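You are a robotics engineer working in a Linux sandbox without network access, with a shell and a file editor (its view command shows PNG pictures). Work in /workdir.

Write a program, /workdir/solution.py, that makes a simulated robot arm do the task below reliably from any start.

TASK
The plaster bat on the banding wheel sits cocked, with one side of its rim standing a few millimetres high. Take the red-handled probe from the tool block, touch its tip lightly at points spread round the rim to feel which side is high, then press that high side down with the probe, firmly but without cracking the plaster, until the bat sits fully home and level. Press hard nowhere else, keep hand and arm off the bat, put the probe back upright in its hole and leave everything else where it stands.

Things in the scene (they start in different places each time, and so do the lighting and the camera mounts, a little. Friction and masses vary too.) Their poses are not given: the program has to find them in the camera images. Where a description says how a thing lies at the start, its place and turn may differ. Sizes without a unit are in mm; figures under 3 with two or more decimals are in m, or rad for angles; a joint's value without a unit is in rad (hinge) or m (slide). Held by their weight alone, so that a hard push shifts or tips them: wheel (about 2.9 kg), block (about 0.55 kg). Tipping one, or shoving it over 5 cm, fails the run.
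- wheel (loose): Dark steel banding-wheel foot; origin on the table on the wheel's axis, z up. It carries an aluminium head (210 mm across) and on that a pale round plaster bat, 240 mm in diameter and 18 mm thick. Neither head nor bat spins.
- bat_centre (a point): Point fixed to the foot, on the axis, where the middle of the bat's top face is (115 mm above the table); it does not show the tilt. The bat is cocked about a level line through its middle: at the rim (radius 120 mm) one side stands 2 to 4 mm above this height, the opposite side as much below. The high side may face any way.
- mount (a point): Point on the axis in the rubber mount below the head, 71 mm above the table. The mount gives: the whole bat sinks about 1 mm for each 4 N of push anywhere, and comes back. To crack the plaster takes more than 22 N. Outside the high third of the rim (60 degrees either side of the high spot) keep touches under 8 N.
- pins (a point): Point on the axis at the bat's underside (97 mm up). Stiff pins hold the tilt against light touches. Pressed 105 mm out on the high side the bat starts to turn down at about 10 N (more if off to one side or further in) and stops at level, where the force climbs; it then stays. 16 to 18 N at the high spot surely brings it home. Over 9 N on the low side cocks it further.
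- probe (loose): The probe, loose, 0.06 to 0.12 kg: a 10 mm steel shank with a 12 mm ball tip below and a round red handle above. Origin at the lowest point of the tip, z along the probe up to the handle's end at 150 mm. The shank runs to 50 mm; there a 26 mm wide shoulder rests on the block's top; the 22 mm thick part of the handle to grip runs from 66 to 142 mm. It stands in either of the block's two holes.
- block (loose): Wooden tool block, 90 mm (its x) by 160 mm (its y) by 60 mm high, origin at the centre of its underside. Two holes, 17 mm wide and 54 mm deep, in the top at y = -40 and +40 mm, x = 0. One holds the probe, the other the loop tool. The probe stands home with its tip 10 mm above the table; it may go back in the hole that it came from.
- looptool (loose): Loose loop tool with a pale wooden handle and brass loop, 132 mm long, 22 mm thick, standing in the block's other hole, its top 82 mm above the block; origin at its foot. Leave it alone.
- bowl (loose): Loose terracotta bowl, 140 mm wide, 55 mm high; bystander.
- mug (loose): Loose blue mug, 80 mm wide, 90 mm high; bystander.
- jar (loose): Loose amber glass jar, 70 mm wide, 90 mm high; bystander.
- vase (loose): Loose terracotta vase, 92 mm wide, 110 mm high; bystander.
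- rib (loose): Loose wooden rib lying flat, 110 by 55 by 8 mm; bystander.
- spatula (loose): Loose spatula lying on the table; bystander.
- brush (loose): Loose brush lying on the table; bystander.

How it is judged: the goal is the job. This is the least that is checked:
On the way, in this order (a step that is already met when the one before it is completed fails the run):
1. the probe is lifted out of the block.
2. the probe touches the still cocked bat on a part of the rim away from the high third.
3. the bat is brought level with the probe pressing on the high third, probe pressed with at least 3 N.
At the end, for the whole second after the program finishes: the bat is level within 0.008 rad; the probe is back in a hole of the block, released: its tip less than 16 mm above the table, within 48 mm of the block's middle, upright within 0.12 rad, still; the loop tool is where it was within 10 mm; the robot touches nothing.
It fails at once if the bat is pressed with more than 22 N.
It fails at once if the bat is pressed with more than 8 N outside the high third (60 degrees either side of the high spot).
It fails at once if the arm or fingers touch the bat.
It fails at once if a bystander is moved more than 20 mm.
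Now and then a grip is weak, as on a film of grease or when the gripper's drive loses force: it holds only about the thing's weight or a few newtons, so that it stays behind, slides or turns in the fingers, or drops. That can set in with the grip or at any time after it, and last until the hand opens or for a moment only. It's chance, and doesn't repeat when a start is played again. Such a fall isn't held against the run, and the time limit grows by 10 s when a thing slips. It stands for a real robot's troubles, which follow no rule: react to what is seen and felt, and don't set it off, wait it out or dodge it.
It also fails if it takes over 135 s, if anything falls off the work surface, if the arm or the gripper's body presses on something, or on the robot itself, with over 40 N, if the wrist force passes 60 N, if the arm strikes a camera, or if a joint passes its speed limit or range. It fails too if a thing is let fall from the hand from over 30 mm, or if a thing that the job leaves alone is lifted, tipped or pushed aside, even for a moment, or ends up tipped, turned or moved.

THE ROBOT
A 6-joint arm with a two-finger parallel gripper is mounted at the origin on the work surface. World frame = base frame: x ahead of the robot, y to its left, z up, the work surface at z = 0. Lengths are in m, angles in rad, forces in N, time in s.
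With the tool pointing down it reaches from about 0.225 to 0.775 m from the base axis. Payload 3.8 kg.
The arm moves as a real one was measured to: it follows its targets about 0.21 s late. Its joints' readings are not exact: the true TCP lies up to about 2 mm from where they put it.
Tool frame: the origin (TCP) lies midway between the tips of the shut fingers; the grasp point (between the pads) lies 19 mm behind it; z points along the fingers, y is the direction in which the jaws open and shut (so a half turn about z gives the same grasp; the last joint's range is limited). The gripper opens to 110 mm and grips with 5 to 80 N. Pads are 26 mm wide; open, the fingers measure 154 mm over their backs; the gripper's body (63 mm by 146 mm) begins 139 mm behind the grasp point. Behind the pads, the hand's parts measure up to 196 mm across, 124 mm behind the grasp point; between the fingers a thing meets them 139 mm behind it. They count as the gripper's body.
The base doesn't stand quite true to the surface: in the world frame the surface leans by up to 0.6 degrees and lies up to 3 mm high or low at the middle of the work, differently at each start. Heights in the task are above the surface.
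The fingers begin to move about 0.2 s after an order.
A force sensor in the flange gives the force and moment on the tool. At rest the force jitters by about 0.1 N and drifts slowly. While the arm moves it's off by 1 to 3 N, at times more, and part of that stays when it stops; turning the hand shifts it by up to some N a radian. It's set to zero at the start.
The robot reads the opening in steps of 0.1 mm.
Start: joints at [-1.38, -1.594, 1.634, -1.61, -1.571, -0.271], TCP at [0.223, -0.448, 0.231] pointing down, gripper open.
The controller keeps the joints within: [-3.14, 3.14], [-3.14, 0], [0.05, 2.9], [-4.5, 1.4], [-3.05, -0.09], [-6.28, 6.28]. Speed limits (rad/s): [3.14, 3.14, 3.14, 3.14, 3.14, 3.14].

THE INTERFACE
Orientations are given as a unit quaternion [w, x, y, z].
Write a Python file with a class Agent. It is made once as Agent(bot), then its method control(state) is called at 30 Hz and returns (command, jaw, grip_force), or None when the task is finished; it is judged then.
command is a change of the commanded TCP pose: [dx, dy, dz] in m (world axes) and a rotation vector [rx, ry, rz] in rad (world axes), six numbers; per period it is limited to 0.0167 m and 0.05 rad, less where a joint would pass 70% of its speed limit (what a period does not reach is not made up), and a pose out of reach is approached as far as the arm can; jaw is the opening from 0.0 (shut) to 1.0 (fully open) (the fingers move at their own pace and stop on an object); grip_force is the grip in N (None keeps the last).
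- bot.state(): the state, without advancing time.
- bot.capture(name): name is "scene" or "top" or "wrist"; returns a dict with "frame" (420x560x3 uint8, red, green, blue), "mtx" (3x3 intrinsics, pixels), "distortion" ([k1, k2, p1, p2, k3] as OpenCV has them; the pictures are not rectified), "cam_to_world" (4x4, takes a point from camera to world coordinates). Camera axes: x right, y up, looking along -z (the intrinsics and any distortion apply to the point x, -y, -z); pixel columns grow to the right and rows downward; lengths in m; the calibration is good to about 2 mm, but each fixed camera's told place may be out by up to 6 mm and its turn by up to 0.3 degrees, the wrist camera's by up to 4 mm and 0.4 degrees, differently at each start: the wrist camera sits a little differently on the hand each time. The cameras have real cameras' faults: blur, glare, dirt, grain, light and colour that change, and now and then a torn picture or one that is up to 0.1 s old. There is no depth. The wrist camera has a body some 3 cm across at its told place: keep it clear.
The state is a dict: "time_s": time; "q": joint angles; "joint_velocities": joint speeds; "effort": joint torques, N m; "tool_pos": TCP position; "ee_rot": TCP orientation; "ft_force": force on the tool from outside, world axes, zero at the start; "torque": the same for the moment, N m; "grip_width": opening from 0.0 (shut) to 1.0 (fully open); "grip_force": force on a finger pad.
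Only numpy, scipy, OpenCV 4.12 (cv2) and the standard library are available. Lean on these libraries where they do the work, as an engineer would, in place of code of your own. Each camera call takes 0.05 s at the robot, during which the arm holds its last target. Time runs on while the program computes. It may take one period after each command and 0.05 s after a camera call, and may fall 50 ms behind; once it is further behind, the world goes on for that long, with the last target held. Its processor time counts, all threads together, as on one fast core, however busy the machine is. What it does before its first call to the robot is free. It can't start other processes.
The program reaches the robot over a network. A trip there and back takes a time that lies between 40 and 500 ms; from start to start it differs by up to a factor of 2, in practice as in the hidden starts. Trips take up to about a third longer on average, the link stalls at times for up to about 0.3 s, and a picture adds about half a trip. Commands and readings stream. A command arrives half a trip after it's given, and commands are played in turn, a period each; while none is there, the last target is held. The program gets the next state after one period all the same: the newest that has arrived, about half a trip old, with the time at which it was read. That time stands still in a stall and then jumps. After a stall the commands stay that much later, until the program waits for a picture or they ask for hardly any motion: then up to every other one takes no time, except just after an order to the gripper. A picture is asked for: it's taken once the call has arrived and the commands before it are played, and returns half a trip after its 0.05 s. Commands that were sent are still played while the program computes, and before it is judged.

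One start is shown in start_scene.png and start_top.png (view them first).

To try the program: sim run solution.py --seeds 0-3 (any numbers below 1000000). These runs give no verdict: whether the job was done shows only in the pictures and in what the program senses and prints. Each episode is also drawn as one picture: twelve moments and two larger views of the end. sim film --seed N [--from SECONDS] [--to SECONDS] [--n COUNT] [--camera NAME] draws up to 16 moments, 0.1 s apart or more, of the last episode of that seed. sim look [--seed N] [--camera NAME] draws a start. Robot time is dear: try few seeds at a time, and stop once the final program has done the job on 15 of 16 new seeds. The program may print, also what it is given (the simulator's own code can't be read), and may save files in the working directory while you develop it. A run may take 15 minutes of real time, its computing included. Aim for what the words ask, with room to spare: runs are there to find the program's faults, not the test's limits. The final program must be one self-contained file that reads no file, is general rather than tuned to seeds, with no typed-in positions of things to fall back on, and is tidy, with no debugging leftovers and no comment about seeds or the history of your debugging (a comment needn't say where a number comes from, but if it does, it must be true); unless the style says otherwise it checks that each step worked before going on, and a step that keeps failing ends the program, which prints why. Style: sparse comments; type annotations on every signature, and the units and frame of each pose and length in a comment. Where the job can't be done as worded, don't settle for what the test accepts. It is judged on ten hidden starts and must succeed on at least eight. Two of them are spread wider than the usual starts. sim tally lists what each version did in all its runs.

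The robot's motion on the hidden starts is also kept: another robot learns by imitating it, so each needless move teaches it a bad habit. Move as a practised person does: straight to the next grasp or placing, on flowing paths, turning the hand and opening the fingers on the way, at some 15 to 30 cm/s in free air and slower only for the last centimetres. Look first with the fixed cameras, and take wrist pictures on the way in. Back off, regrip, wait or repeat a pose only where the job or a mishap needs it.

View /workdir/start_scene.png

View /workdir/start_top.png

```bash
cd /workdir; ls -la; sim --help; sim run --help; sim look --help; sim film --help; nproc; python3 -c "import cv2,scipy,numpy;print(cv2.__version__,scipy.__version__,numpy.__version__)"; python3 -c "import matplotlib"
```

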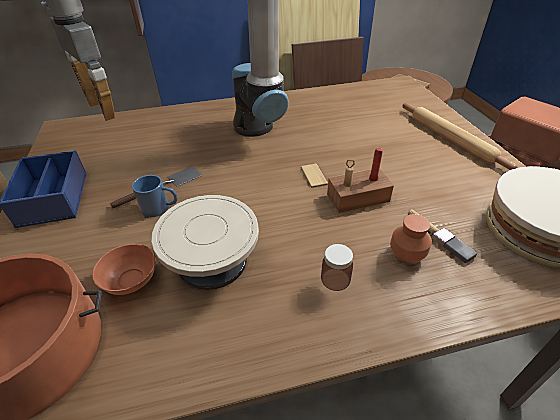

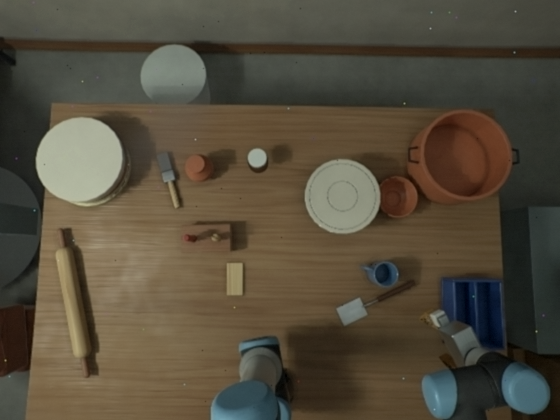

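```text
total 572
drwxr-xr-x  3 agent agent   4096 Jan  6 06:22 .
drwxr-xr-x 23 root  root    4096 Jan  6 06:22 ..
drwxr-xr-x  2 agent agent   4096 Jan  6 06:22 pics
-rw-r--r--  1 agent agent 327848 Jan  1  1970 start_scene.png
-rw-r--r--  1 agent agent 239881 Jan  1  1970 start_top.png
usage: sim [-h] {run,look,film,tally} ...

positional arguments:
  {run,look,film,tally}

options:
  -h, --help            show this help message and exit
usage: sim run [-h] [--seeds SEEDS] [--film] program

positional arguments:
  program

options:
  -h, --help     show this help message and exit
  --seeds SEEDS
  --film
usage: sim look [-h] [--seed SEED] [--camera CAMERA]

options:
  -h, --help       show this help message and exit
  --seed SEED
  --camera CAMERA
usage: sim film [-h] [--seed SEED] [--from START] [--to STOP] [--n N]
                [--camera CAMERA]

options:
  -h, --help       show this help message and exit
  --seed SEED
  --from START
  --to STOP
  --n N
  --camera CAMERA
4
4.12.0 1.16.1 2.3.5
Traceback (most recent call last):
  File "<string>", line 1, in <module>
    import matplotlib
ModuleNotFoundError: No module named 'matplotlib'
```

```bash
cd /workdir; ls pics; sim tally; for s in 1 2 3; do sim look --seed $s; done; sim look --seed 1 --camera wrist;  sim look --seed 1 --camera top; ls pics
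```

```text
no runs yet
picture: /workdir/pics/look_1.png
picture: /workdir/pics/look_2.png
picture: /workdir/pics/look_3.png
picture: /workdir/pics/look_4.png
picture: /workdir/pics/look_5.png
look_1.png
look_2.png
look_3.png
look_4.png
look_5.png
```

View /workdir/pics/look_1.png

View /workdir/pics/look_2.png

View /workdir/pics/look_4.png

View /workdir/pics/look_5.png

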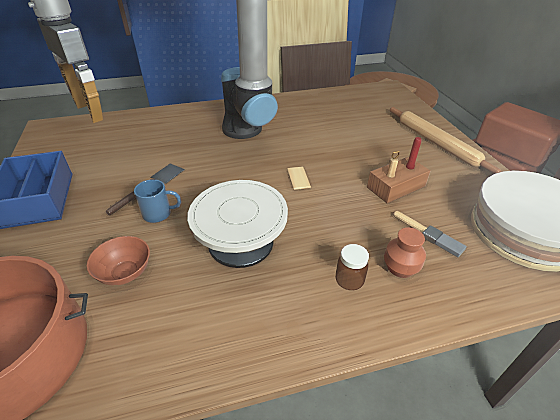

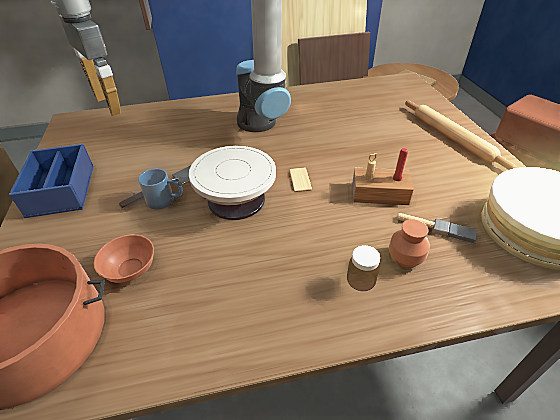

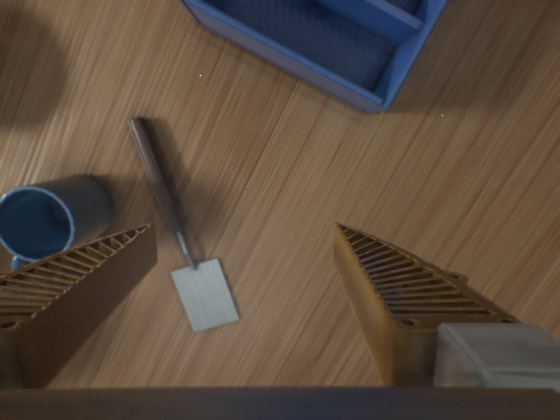

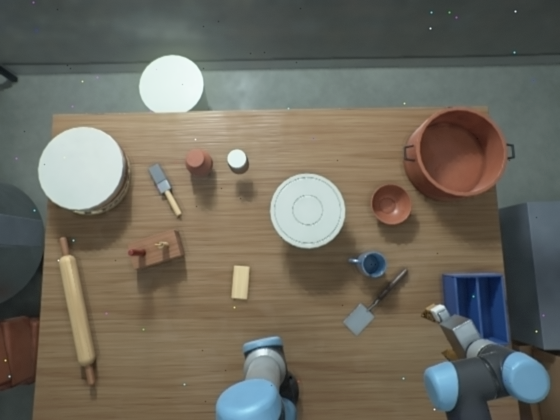

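```bash
cd /workdir; mkdir -p data; cat > grab.py <<'E'
import pickle, time, numpy as np, os
class Agent:
    def __init__(s, bot):
        s.bot=bot; d={'state':bot.state()}
        for n in ('top','scene','wrist'):
            d[n]=bot.capture(n); print(n, bot.state()['time_s'])
        k=len(os.listdir('data'))
        pickle.dump(d,open(f'data/g{k:02d}_{os.getpid()}.pkl','wb'))
        np.set_printoptions(precision=4,suppress=True)
        if k==0:
            print(d['state'])
            for n in ('top','scene','wrist'): print({a:b for a,b in d[n].items() if a!='frame'})
    def control(s, st): return None
E
time sim run grab.py --seeds 0-7; ls data
```

```text
seed 0: ran (3.32 s)
  peaks (forces smoothed over 0.04 s; joint_speed as a share of its limit): {'wrist_N': 0.03, 'joint_speed': 0.0}
  printed:
    top 0.4667
    scene 1.1167
    wrist 1.825
seed 1: ran (3.28 s)
  peaks (forces smoothed over 0.04 s; joint_speed as a share of its limit): {'wrist_N': 0.03, 'joint_speed': 0.0}
  printed:
    top 0.4333
    scene 1.1083
    wrist 1.7667
seed 2: ran (3.05 s)
  peaks (forces smoothed over 0.04 s; joint_speed as a share of its limit): {'wrist_N': 0.03, 'joint_speed': 0.0}
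  printed:
    top 0.4083
    scene 0.975
    wrist 1.575
seed 3: ran (2.5 s)
  peaks (forces smoothed over 0.04 s; joint_speed as a share of its limit): {'wrist_N': 0.02, 'joint_speed': 0.0}
  printed:
    top 0.275
    scene 0.6917
    wrist 1.0667
    {'time_s': 0.0, 'q': array([-1.3803, -1.5943,  1.6338, -1.6103, -1.5708, -0.2713]), 'joint_velocities': array([-0.0012,  0.0012,  0.0006,  0.0007, -0.0002, -0.0015]), 'effort': array([ -0.2558, -23.6275, -24.5721,  -2.8143,   0.0076,  -0.0094]), 'tool_pos': array([ 0.2228, -0.4476,  0.2311]), 'ee_rot': array([-0.    ,  0.5265,  0.8502, -0.    ]), 'ft_force': array([0., 0., 0.]), 'torque': array([-0.0052,  0.0008,  0.0039]), 'grip_force': 0.0, 'grip_width': 1.0}
    {'mtx': array([[372.505,   0.   , 279.5  ],
           [  0.   , 372.505, 209.5  ],
           [  0.   ,   0.   ,   1.   ]]), 'distortion': array([-0.05,  0.06,  0.  ,  0.  ,  0.  ]), 'cam_to_world': array([[ 0.0234,  0.9943, -0.1044,  0.4452],
           [-0.9997,  0.0222, -0.0125, -0.0202],
           [-0.0101,  0.1047,  0.9945,  1.2928],
           [ 0.    ,  0.    ,  0.    ,  1.    ]])}
    {'mtx': array([[372.8112,   0.    , 279.5744],
           [  0.    , 372.8112, 209.6706],
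           [  0.    ,   0.    ,   1.    ]]), 'distortion': array([0., 0., 0., 0., 0.]), 'cam_to_world': array([[ 0.2228, -0.6723,  0.706 ,  1.2683],
           [ 0.9749,  0.1542, -0.1609, -0.1834],
           [-0.0007,  0.724 ,  0.6897,  0.7375],
           [ 0.    ,  0.    ,  0.    ,  1.    ]])}
    {'mtx': array([[370.0667,   0.    , 279.15  ],
           [  0.    , 370.0667, 204.1333],
           [  0.    ,   0.    ,   1.    ]]), 'distortion': array([0.0232, 0.    , 0.    , 0.    , 0.    ]), 'cam_to_world': array([[-0.8955,  0.4347,  0.095 ,  0.2381],
           [-0.445 , -0.8751, -0.1904, -0.5189],
           [ 0.0003, -0.2128,  0.9771,  0.4527],
           [ 0.    ,  0.    ,  0.    ,  1.    ]])}
seed 4: ran (2.6 s)
  peaks (forces smoothed over 0.04 s; joint_speed as a share of its limit): {'wrist_N': 0.04, 'joint_speed': 0.0}
  printed:
    top 0.3083
    scene 0.7167
    wrist 1.175
seed 5: ran (2.78 s)
  peaks (forces smoothed over 0.04 s; joint_speed as a share of its limit): {'wrist_N': 0.03, 'joint_speed': 0.0}
  printed:
    top 0.3417
    scene 0.825
    wrist 1.325
seed 6: ran (3.0 s)
  peaks (forces smoothed over 0.04 s; joint_speed as a share of its limit): {'wrist_N': 0.02, 'joint_speed': 0.0}
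  printed:
    top 0.3667
    scene 0.8917
    wrist 1.5333
seed 7: ran (3.32 s)
  peaks (forces smoothed over 0.04 s; joint_speed as a share of its limit): {'wrist_N': 0.04, 'joint_speed': 0.0}
  printed:
    top 0.45
    scene 1.1333
    wrist 1.8167
8 run
g00_1186.pkl
g01_1185.pkl
g02_1187.pkl
g03_1182.pkl
g04_1855.pkl
g05_1859.pkl
g06_1913.pkl
g07_1917.pkl

real	0m26.046s
user	0m0.054s
sys	0m0.027s
```

```bash
cd /workdir; cat > v.py <<'E'
import pickle,glob,cv2,numpy as np
np.set_printoptions(precision=4,suppress=True)
D=[pickle.load(open(f,'rb')) for f in sorted(glob.glob('data/g*.pkl'))]
for n in ('top','scene'):
    ims=[d[n]['frame'][:,:,::-1] for d in D]
    cv2.imwrite(f'pics/m_{n}.png',np.vstack([np.hstack(ims[i:i+3]+[ims[0]*0]*(3-len(ims[i:i+3]))) for i in (0,3,6)]))
from scipy.spatial.transform import Rotation as R
for d in D:
    s=d['state']; r=R.from_quat(s['ee_rot'],scalar_first=True).as_matrix()
    T=d['wrist']['cam_to_world']
    print(r.T@(T[:3,3]-s['tool_pos']), (r.T@T[:3,:3]).ravel(), d['top']['cam_to_world'][:3,3], d['scene']['cam_to_world'][:3,3],d['top']['mtx'][0,0],d['wrist']['mtx'][0,0])
E
python3 v.py
```

View /workdir/pics/m_top.png

View /workdir/pics/m_scene.png

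```text
[-0.0706 -0.0181 -0.2216] [ 0.0006 -0.9771 -0.2128 -1.     -0.0007  0.0002 -0.0003  0.2128 -0.9771] [ 0.4452 -0.0202  1.2928] [ 1.2683 -0.1834  0.7375] 372.50500000000005 370.06666666666666
[-0.0706 -0.0181 -0.2216] [ 0.0006 -0.9771 -0.2128 -1.     -0.0007  0.0002 -0.0003  0.2128 -0.9771] [ 0.4428 -0.0087  1.2949] [ 1.2751 -0.1709  0.7318] 372.50500000000005 370.06666666666666
[-0.0706 -0.0181 -0.2216] [ 0.0006 -0.9771 -0.2128 -1.     -0.0007  0.0002 -0.0003  0.2128 -0.9771] [ 0.4443 -0.016   1.2914] [ 1.2657 -0.193   0.7024] 372.50500000000005 370.06666666666666
[-0.0706 -0.0181 -0.2216] [ 0.0006 -0.9771 -0.2128 -1.     -0.0007  0.0002 -0.0003  0.2128 -0.9771] [ 0.4514 -0.0343  1.2719] [ 1.2572 -0.1762  0.7481] 372.50500000000005 370.06666666666666
[-0.0706 -0.0181 -0.2216] [ 0.0006 -0.9771 -0.2128 -1.     -0.0007  0.0002 -0.0003  0.2128 -0.9771] [ 0.4423 -0.0275  1.2976] [ 1.2775 -0.1549  0.7323] 372.50500000000005 370.06666666666666
[-0.0706 -0.0181 -0.2216] [ 0.0006 -0.9771 -0.2128 -1.     -0.0007  0.0002 -0.0003  0.2128 -0.9771] [ 0.4438 -0.0158  1.2806] [ 1.2635 -0.1905  0.7299] 372.50500000000005 370.06666666666666
[-0.0706 -0.0181 -0.2216] [ 0.0006 -0.9771 -0.2128 -1.     -0.0007  0.0002 -0.0003  0.2128 -0.9771] [ 0.4799 -0.0331  1.2869] [ 1.264  -0.1791  0.7363] 372.50500000000005 370.06666666666666
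[-0.0706 -0.0181 -0.2216] [ 0.0006 -0.9771 -0.2128 -1.     -0.0007  0.0002 -0.0003  0.2128 -0.9771] [ 0.4245 -0.0365  1.2749] [ 1.248  -0.195   0.7105] 372.50500000000005 370.06666666666666
```

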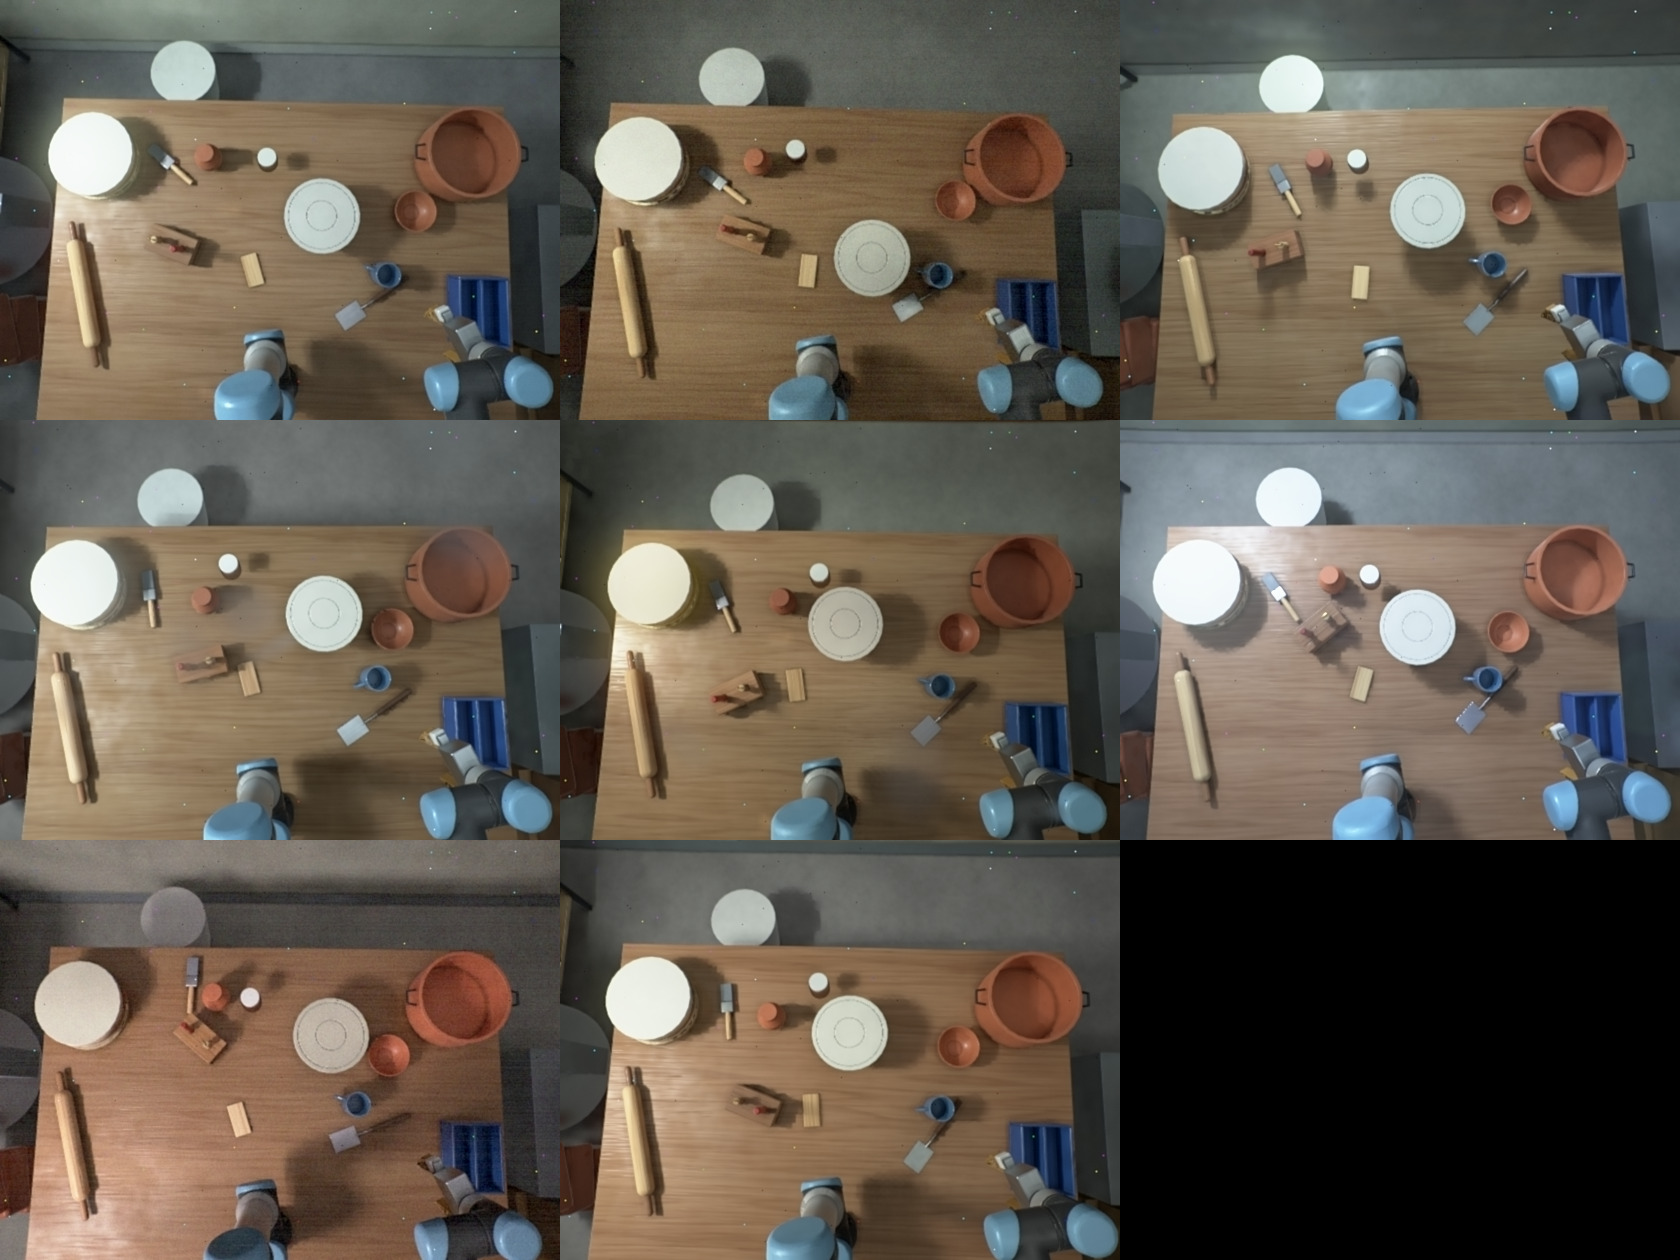

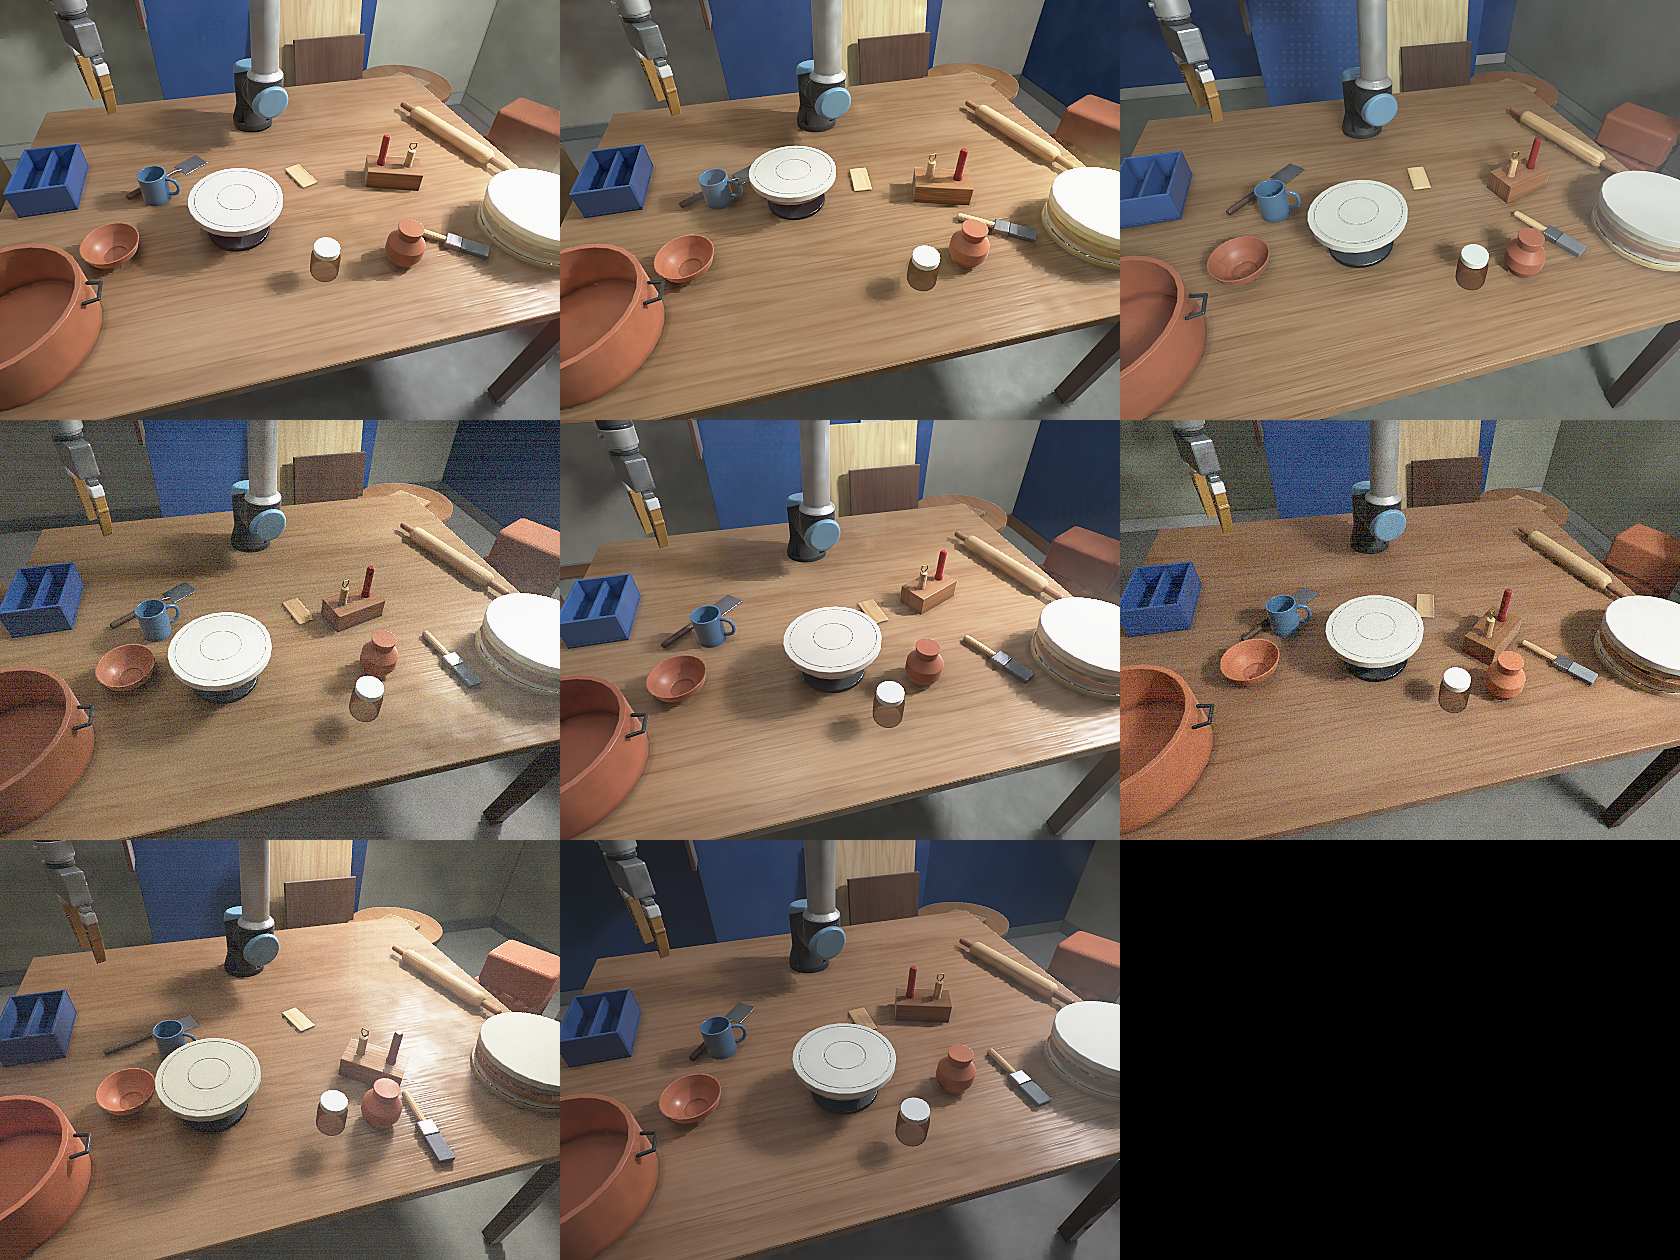

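```bash
cd /workdir; cat > v2.py <<'E'
import pickle,glob,cv2,numpy as np
D=[pickle.load(open(f,'rb')) for f in sorted(glob.glob('data/g*.pkl'))]
ims=[d['wrist']['frame'][:,:,::-1] for d in D]
cv2.imwrite(f'pics/m_wrist.png',np.vstack([np.hstack(ims[i:i+3]+[ims[0]*0]*(3-len(ims[i:i+3]))) for i in (0,3,6)]))
ct=[(175,243),(185,235),(157,250),(200,243),(177,272),(203,207),(200,197),(195,265)]
cs=[(395,165),(385,178),(400,172),(353,182),(370,165),(372,205),(372,215),(363,155)]
rows=[]
for n,cc in (('top',ct),('scene',cs)):
    t=[cv2.resize(d[n]['frame'][c[1]-45:c[1]+45,c[0]-45:c[0]+45,::-1],None,fx=4.5,fy=4.5,interpolation=cv2.INTER_CUBIC) for d,c in zip(D,cc)]
    rows+= [np.hstack(t[:4]),np.hstack(t[4:])]
cv2.imwrite('pics/m_zoom.png',np.vstack(rows))
E
python3 v2.py
```

View /workdir/pics/m_wrist.png

View /workdir/pics/m_zoom.png

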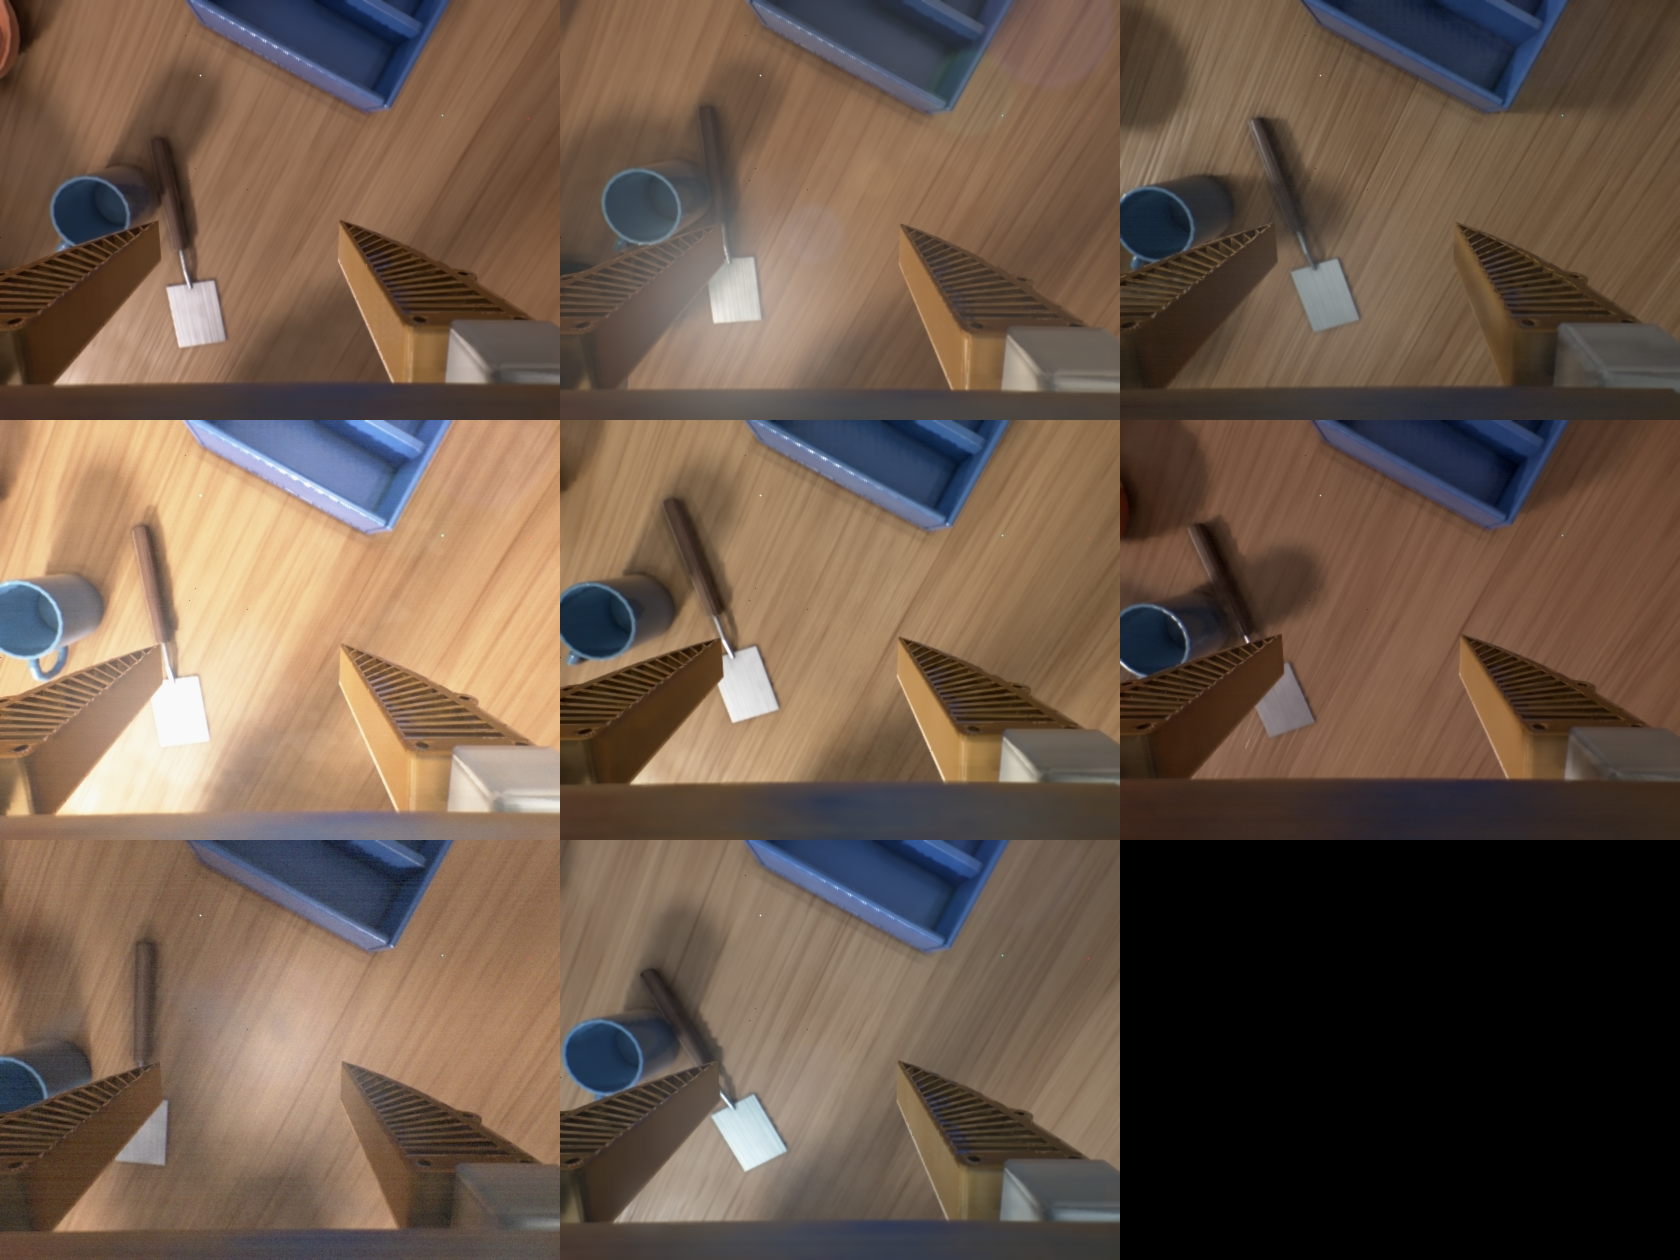

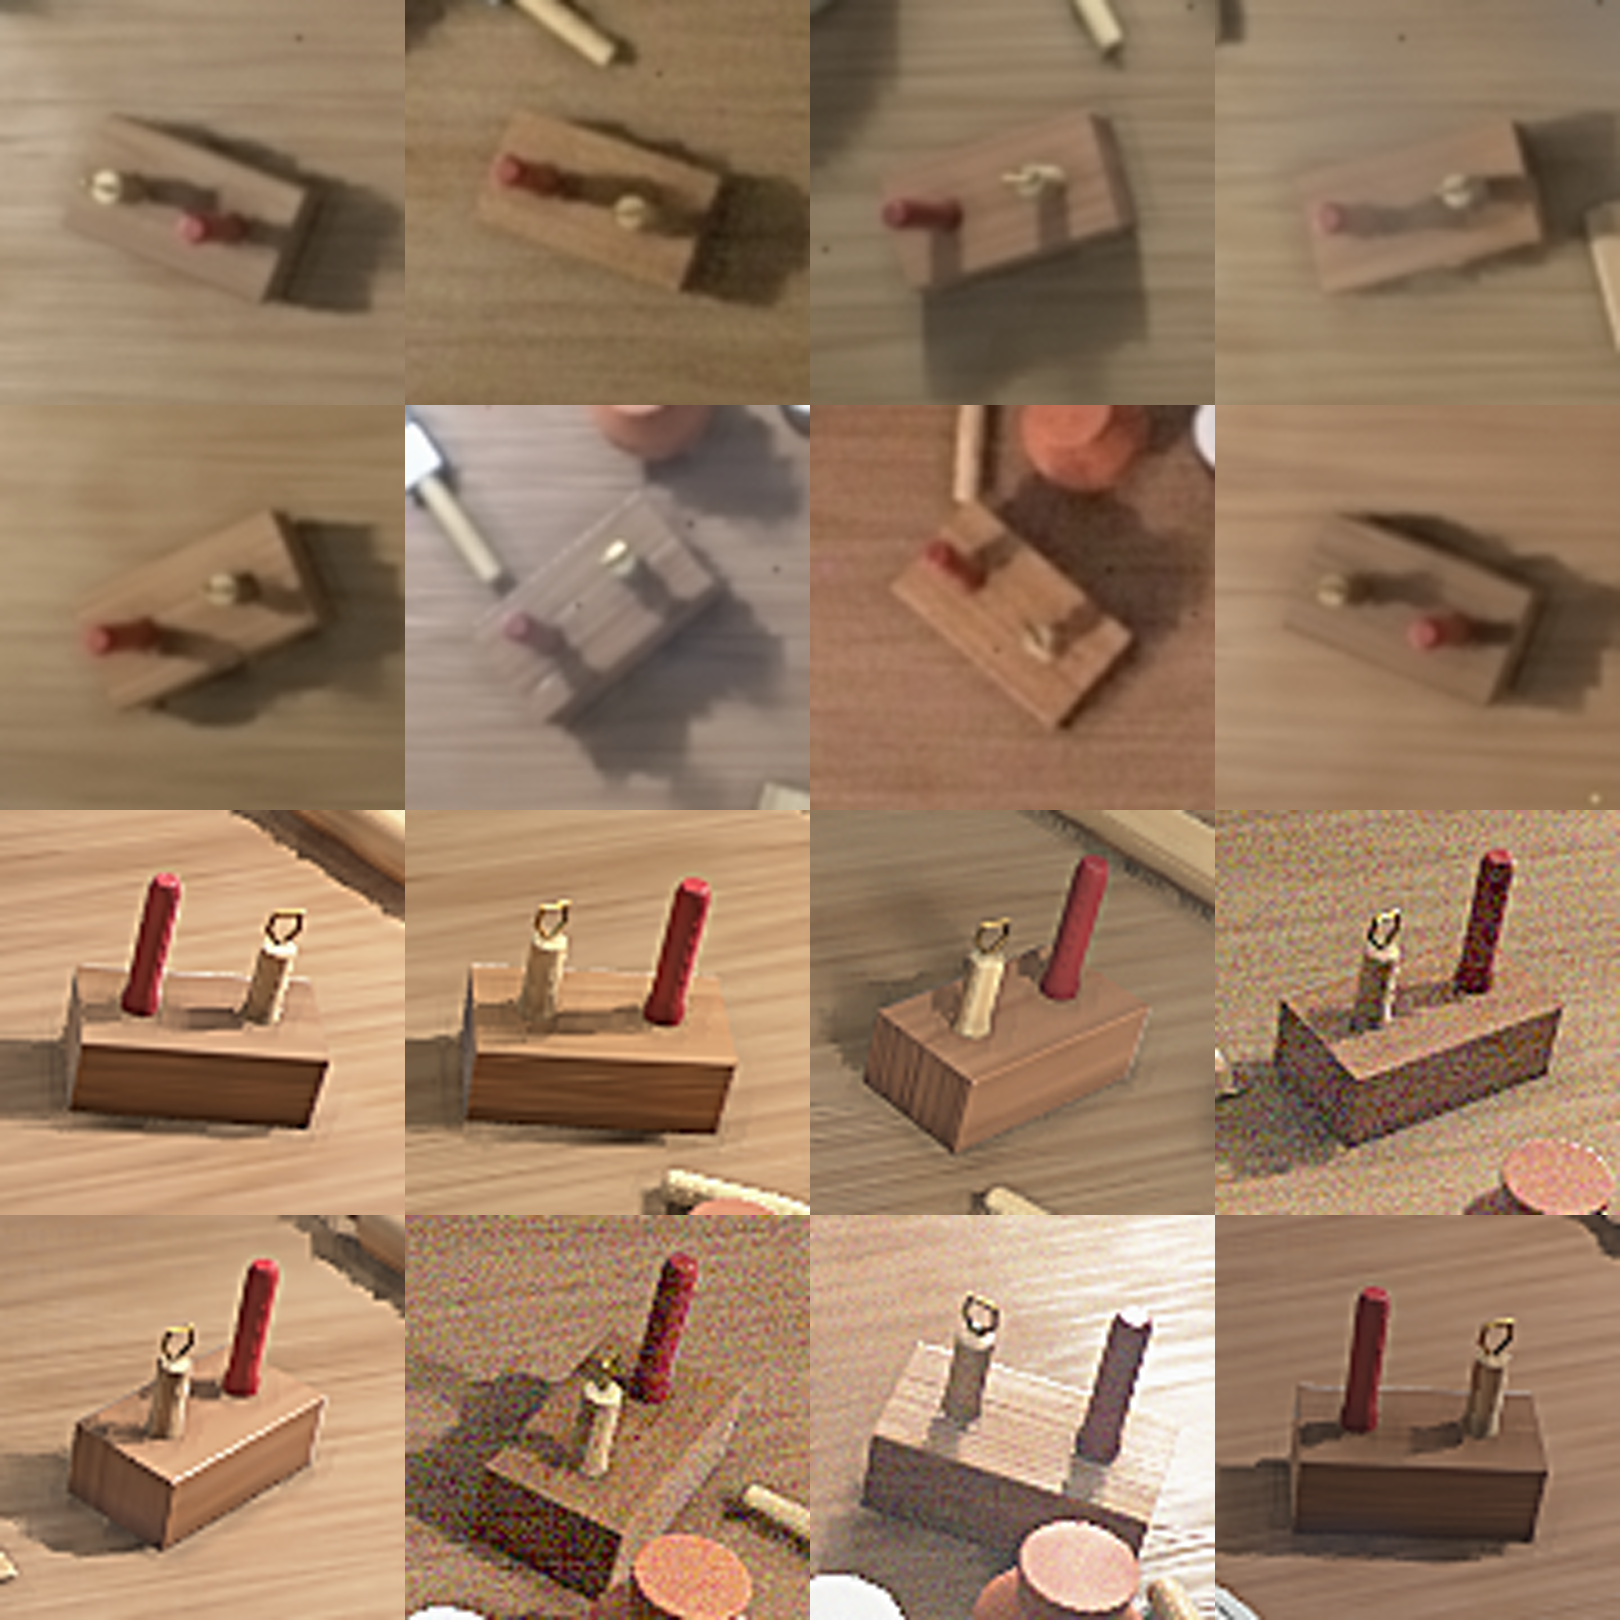

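```bash
cd /workdir; cat > per.py <<'E'
import cv2, numpy as np
from scipy import ndimage, optimize
BAT_R=0.12; BAT_Z=0.115
class View:
    def __init__(s, shot):
        s.rgb=cv2.medianBlur(shot['frame'],3).astype(np.float32)
        s.mtx=np.asarray(shot['mtx'],float); s.dist=np.asarray(shot['distortion'],float)
        T=np.asarray(shot['cam_to_world'],float); s.rot=T[:3,:3]*[1,-1,-1]; s.eye=T[:3,3].copy()
    def project(s,p):
        c=(p-s.eye)@s.rot; xy=c[...,:2]/np.maximum(c[...,2:],1e-3)
        r2=(xy**2).sum(-1,keepdims=True); k1,k2,_,_,k3=s.dist
        return xy*(1+r2*(k1+r2*(k2+r2*k3)))*np.diag(s.mtx)[:2]+s.mtx[:2,2]
    def sample(s,im,p):
        uv=s.project(p).astype(np.float32)
        return cv2.remap(im,uv.reshape(-1,uv.shape[-2],2),None,cv2.INTER_LINEAR).reshape(p.shape[:-1])
    def redness(s):
        r,g,b=cv2.split(cv2.GaussianBlur(s.rgb,(0,0),0.8)+20)
        return np.minimum(np.log(r*b/g**2),2*np.log(r/g))
    def paleness(s): return np.log(s.rgb.min(2)+20)
def grid(z,step):
    x,y=np.meshgrid(np.arange(0.1,0.9,step),np.arange(-0.65,0.65,step),indexing='ij')
    return np.stack([x,y,np.full_like(x,z)],-1)
def ring(a): return np.stack([np.cos(a),np.sin(a),0*a],-1)
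def bat_map(v):
    g=grid(BAT_Z,0.005); im=v.sample(cv2.GaussianBlur(v.paleness(),(0,0),1),g)
    p=np.pad(im,32,mode='edge'); h,w=im.shape
    def sh(r,a):
        i,j=np.round(r/0.005*ring(a)[:2]).astype(int)+32; return p[i:i+h,j:j+w]
    d=np.stack([sh(0.108,a)-sh(0.132,a) for a in np.arange(16)*np.pi/8])
    return np.clip(d,-0.3,0.3).mean(0),g
def probe_map(v):
    red=cv2.morphologyEx(v.redness(),cv2.MORPH_TOPHAT,np.ones((15,15),np.uint8))
    ms=[v.sample(red,grid(z,0.004)) for z in (0.08,0.1,0.125,0.15)]
    return np.exp(np.log(np.array(ms)+0.03).mean(0)),grid(0,0.004)
if __name__=='__main__':
    import pickle,glob,time
    np.set_printoptions(precision=3,suppress=True)
    for f in sorted(glob.glob('data/g*.pkl')):
        d=pickle.load(open(f,'rb')); t=time.time()
        V=[View(d[n]) for n in ('top','scene')]
        for fn,rad in ((bat_map,0.1),(probe_map,0.05)):
            M=[fn(v) for v in V]; g=M[0][1]
            J=np.sqrt(np.maximum(ndimage.maximum_filter(M[0][0],3),0)*np.maximum(ndimage.maximum_filter(M[1][0],3),0))
            out=[]
            for m in (M[0][0],M[1][0],J):
                m=cv2.GaussianBlur(m,(0,0),0.7)
                i=np.unravel_index(m.argmax(),m.shape); far=np.linalg.norm(g-g[i],axis=-1)>rad
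                out.append(f'{g[i][:2]} {m[i]:.2f}/{m[far].max():.2f}')
            print(fn.__name__,*out)
        print(time.time()-t)
E
python3 per.py
```

```text
bat_map [ 0.555 -0.14 ] 0.30/0.15 [ 0.565 -0.135] 0.30/0.18 [ 0.56  -0.135] 0.30/0.15
probe_map [0.44  0.322] 0.32/0.25 [0.44  0.322] 0.72/0.39 [0.44  0.322] 0.51/0.15
0.451005220413208
bat_map [ 0.44 -0.13] 0.30/0.15 [ 0.45 -0.13] 0.30/0.16 [ 0.445 -0.13 ] 0.30/0.15
probe_map [0.524 0.334] 0.30/0.25 [0.52  0.334] 0.76/0.35 [0.524 0.334] 0.51/0.17
0.2582697868347168
bat_map [ 0.585 -0.105] 0.30/0.14 [ 0.6   -0.115] 0.29/0.15 [ 0.595 -0.11 ] 0.29/0.15
probe_map [0.46  0.442] 0.32/0.16 [0.46  0.438] 0.76/0.58 [0.46  0.442] 0.51/0.20
0.19806742668151855
bat_map [ 0.64 -0.17] 0.30/0.14 [ 0.63 -0.17] 0.30/0.14 [ 0.635 -0.17 ] 0.30/0.14
probe_map [ 0.236 -0.574] 0.19/0.16 [0.476 0.262] 0.79/0.69 [0.476 0.27 ] 0.34/0.34
0.23233938217163086
bat_map [ 0.61 -0.03] 0.30/0.15 [ 0.605 -0.025] 0.30/0.15 [ 0.61  -0.025] 0.30/0.15
probe_map [0.368 0.374] 0.31/0.20 [0.348 0.382] 0.77/0.54 [0.368 0.374] 0.52/0.15
0.23615741729736328
bat_map [ 0.59  -0.085] 0.30/0.14 [ 0.595 -0.085] 0.29/0.15 [ 0.595 -0.085] 0.30/0.16
probe_map [ 0.232 -0.578] 0.24/0.19 [0.572 0.274] 0.78/0.74 [0.572 0.274] 0.42/0.32
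0.20263028144836426
bat_map [ 0.64  -0.195] 0.30/0.15 [ 0.645 -0.19 ] 0.30/0.14 [ 0.645 -0.19 ] 0.30/0.15
probe_map [0.664 0.27 ] 0.32/0.28 [ 0.136 -0.026] 0.38/0.34 [0.66  0.266] 0.32/0.29
0.2274487018585205
bat_map [ 0.64  -0.035] 0.30/0.15 [ 0.64  -0.035] 0.30/0.14 [ 0.64  -0.035] 0.30/0.15
probe_map [0.388 0.238] 0.35/0.18 [0.376 0.25 ] 0.59/0.37 [0.388 0.242] 0.48/0.15
0.2101743221282959
```

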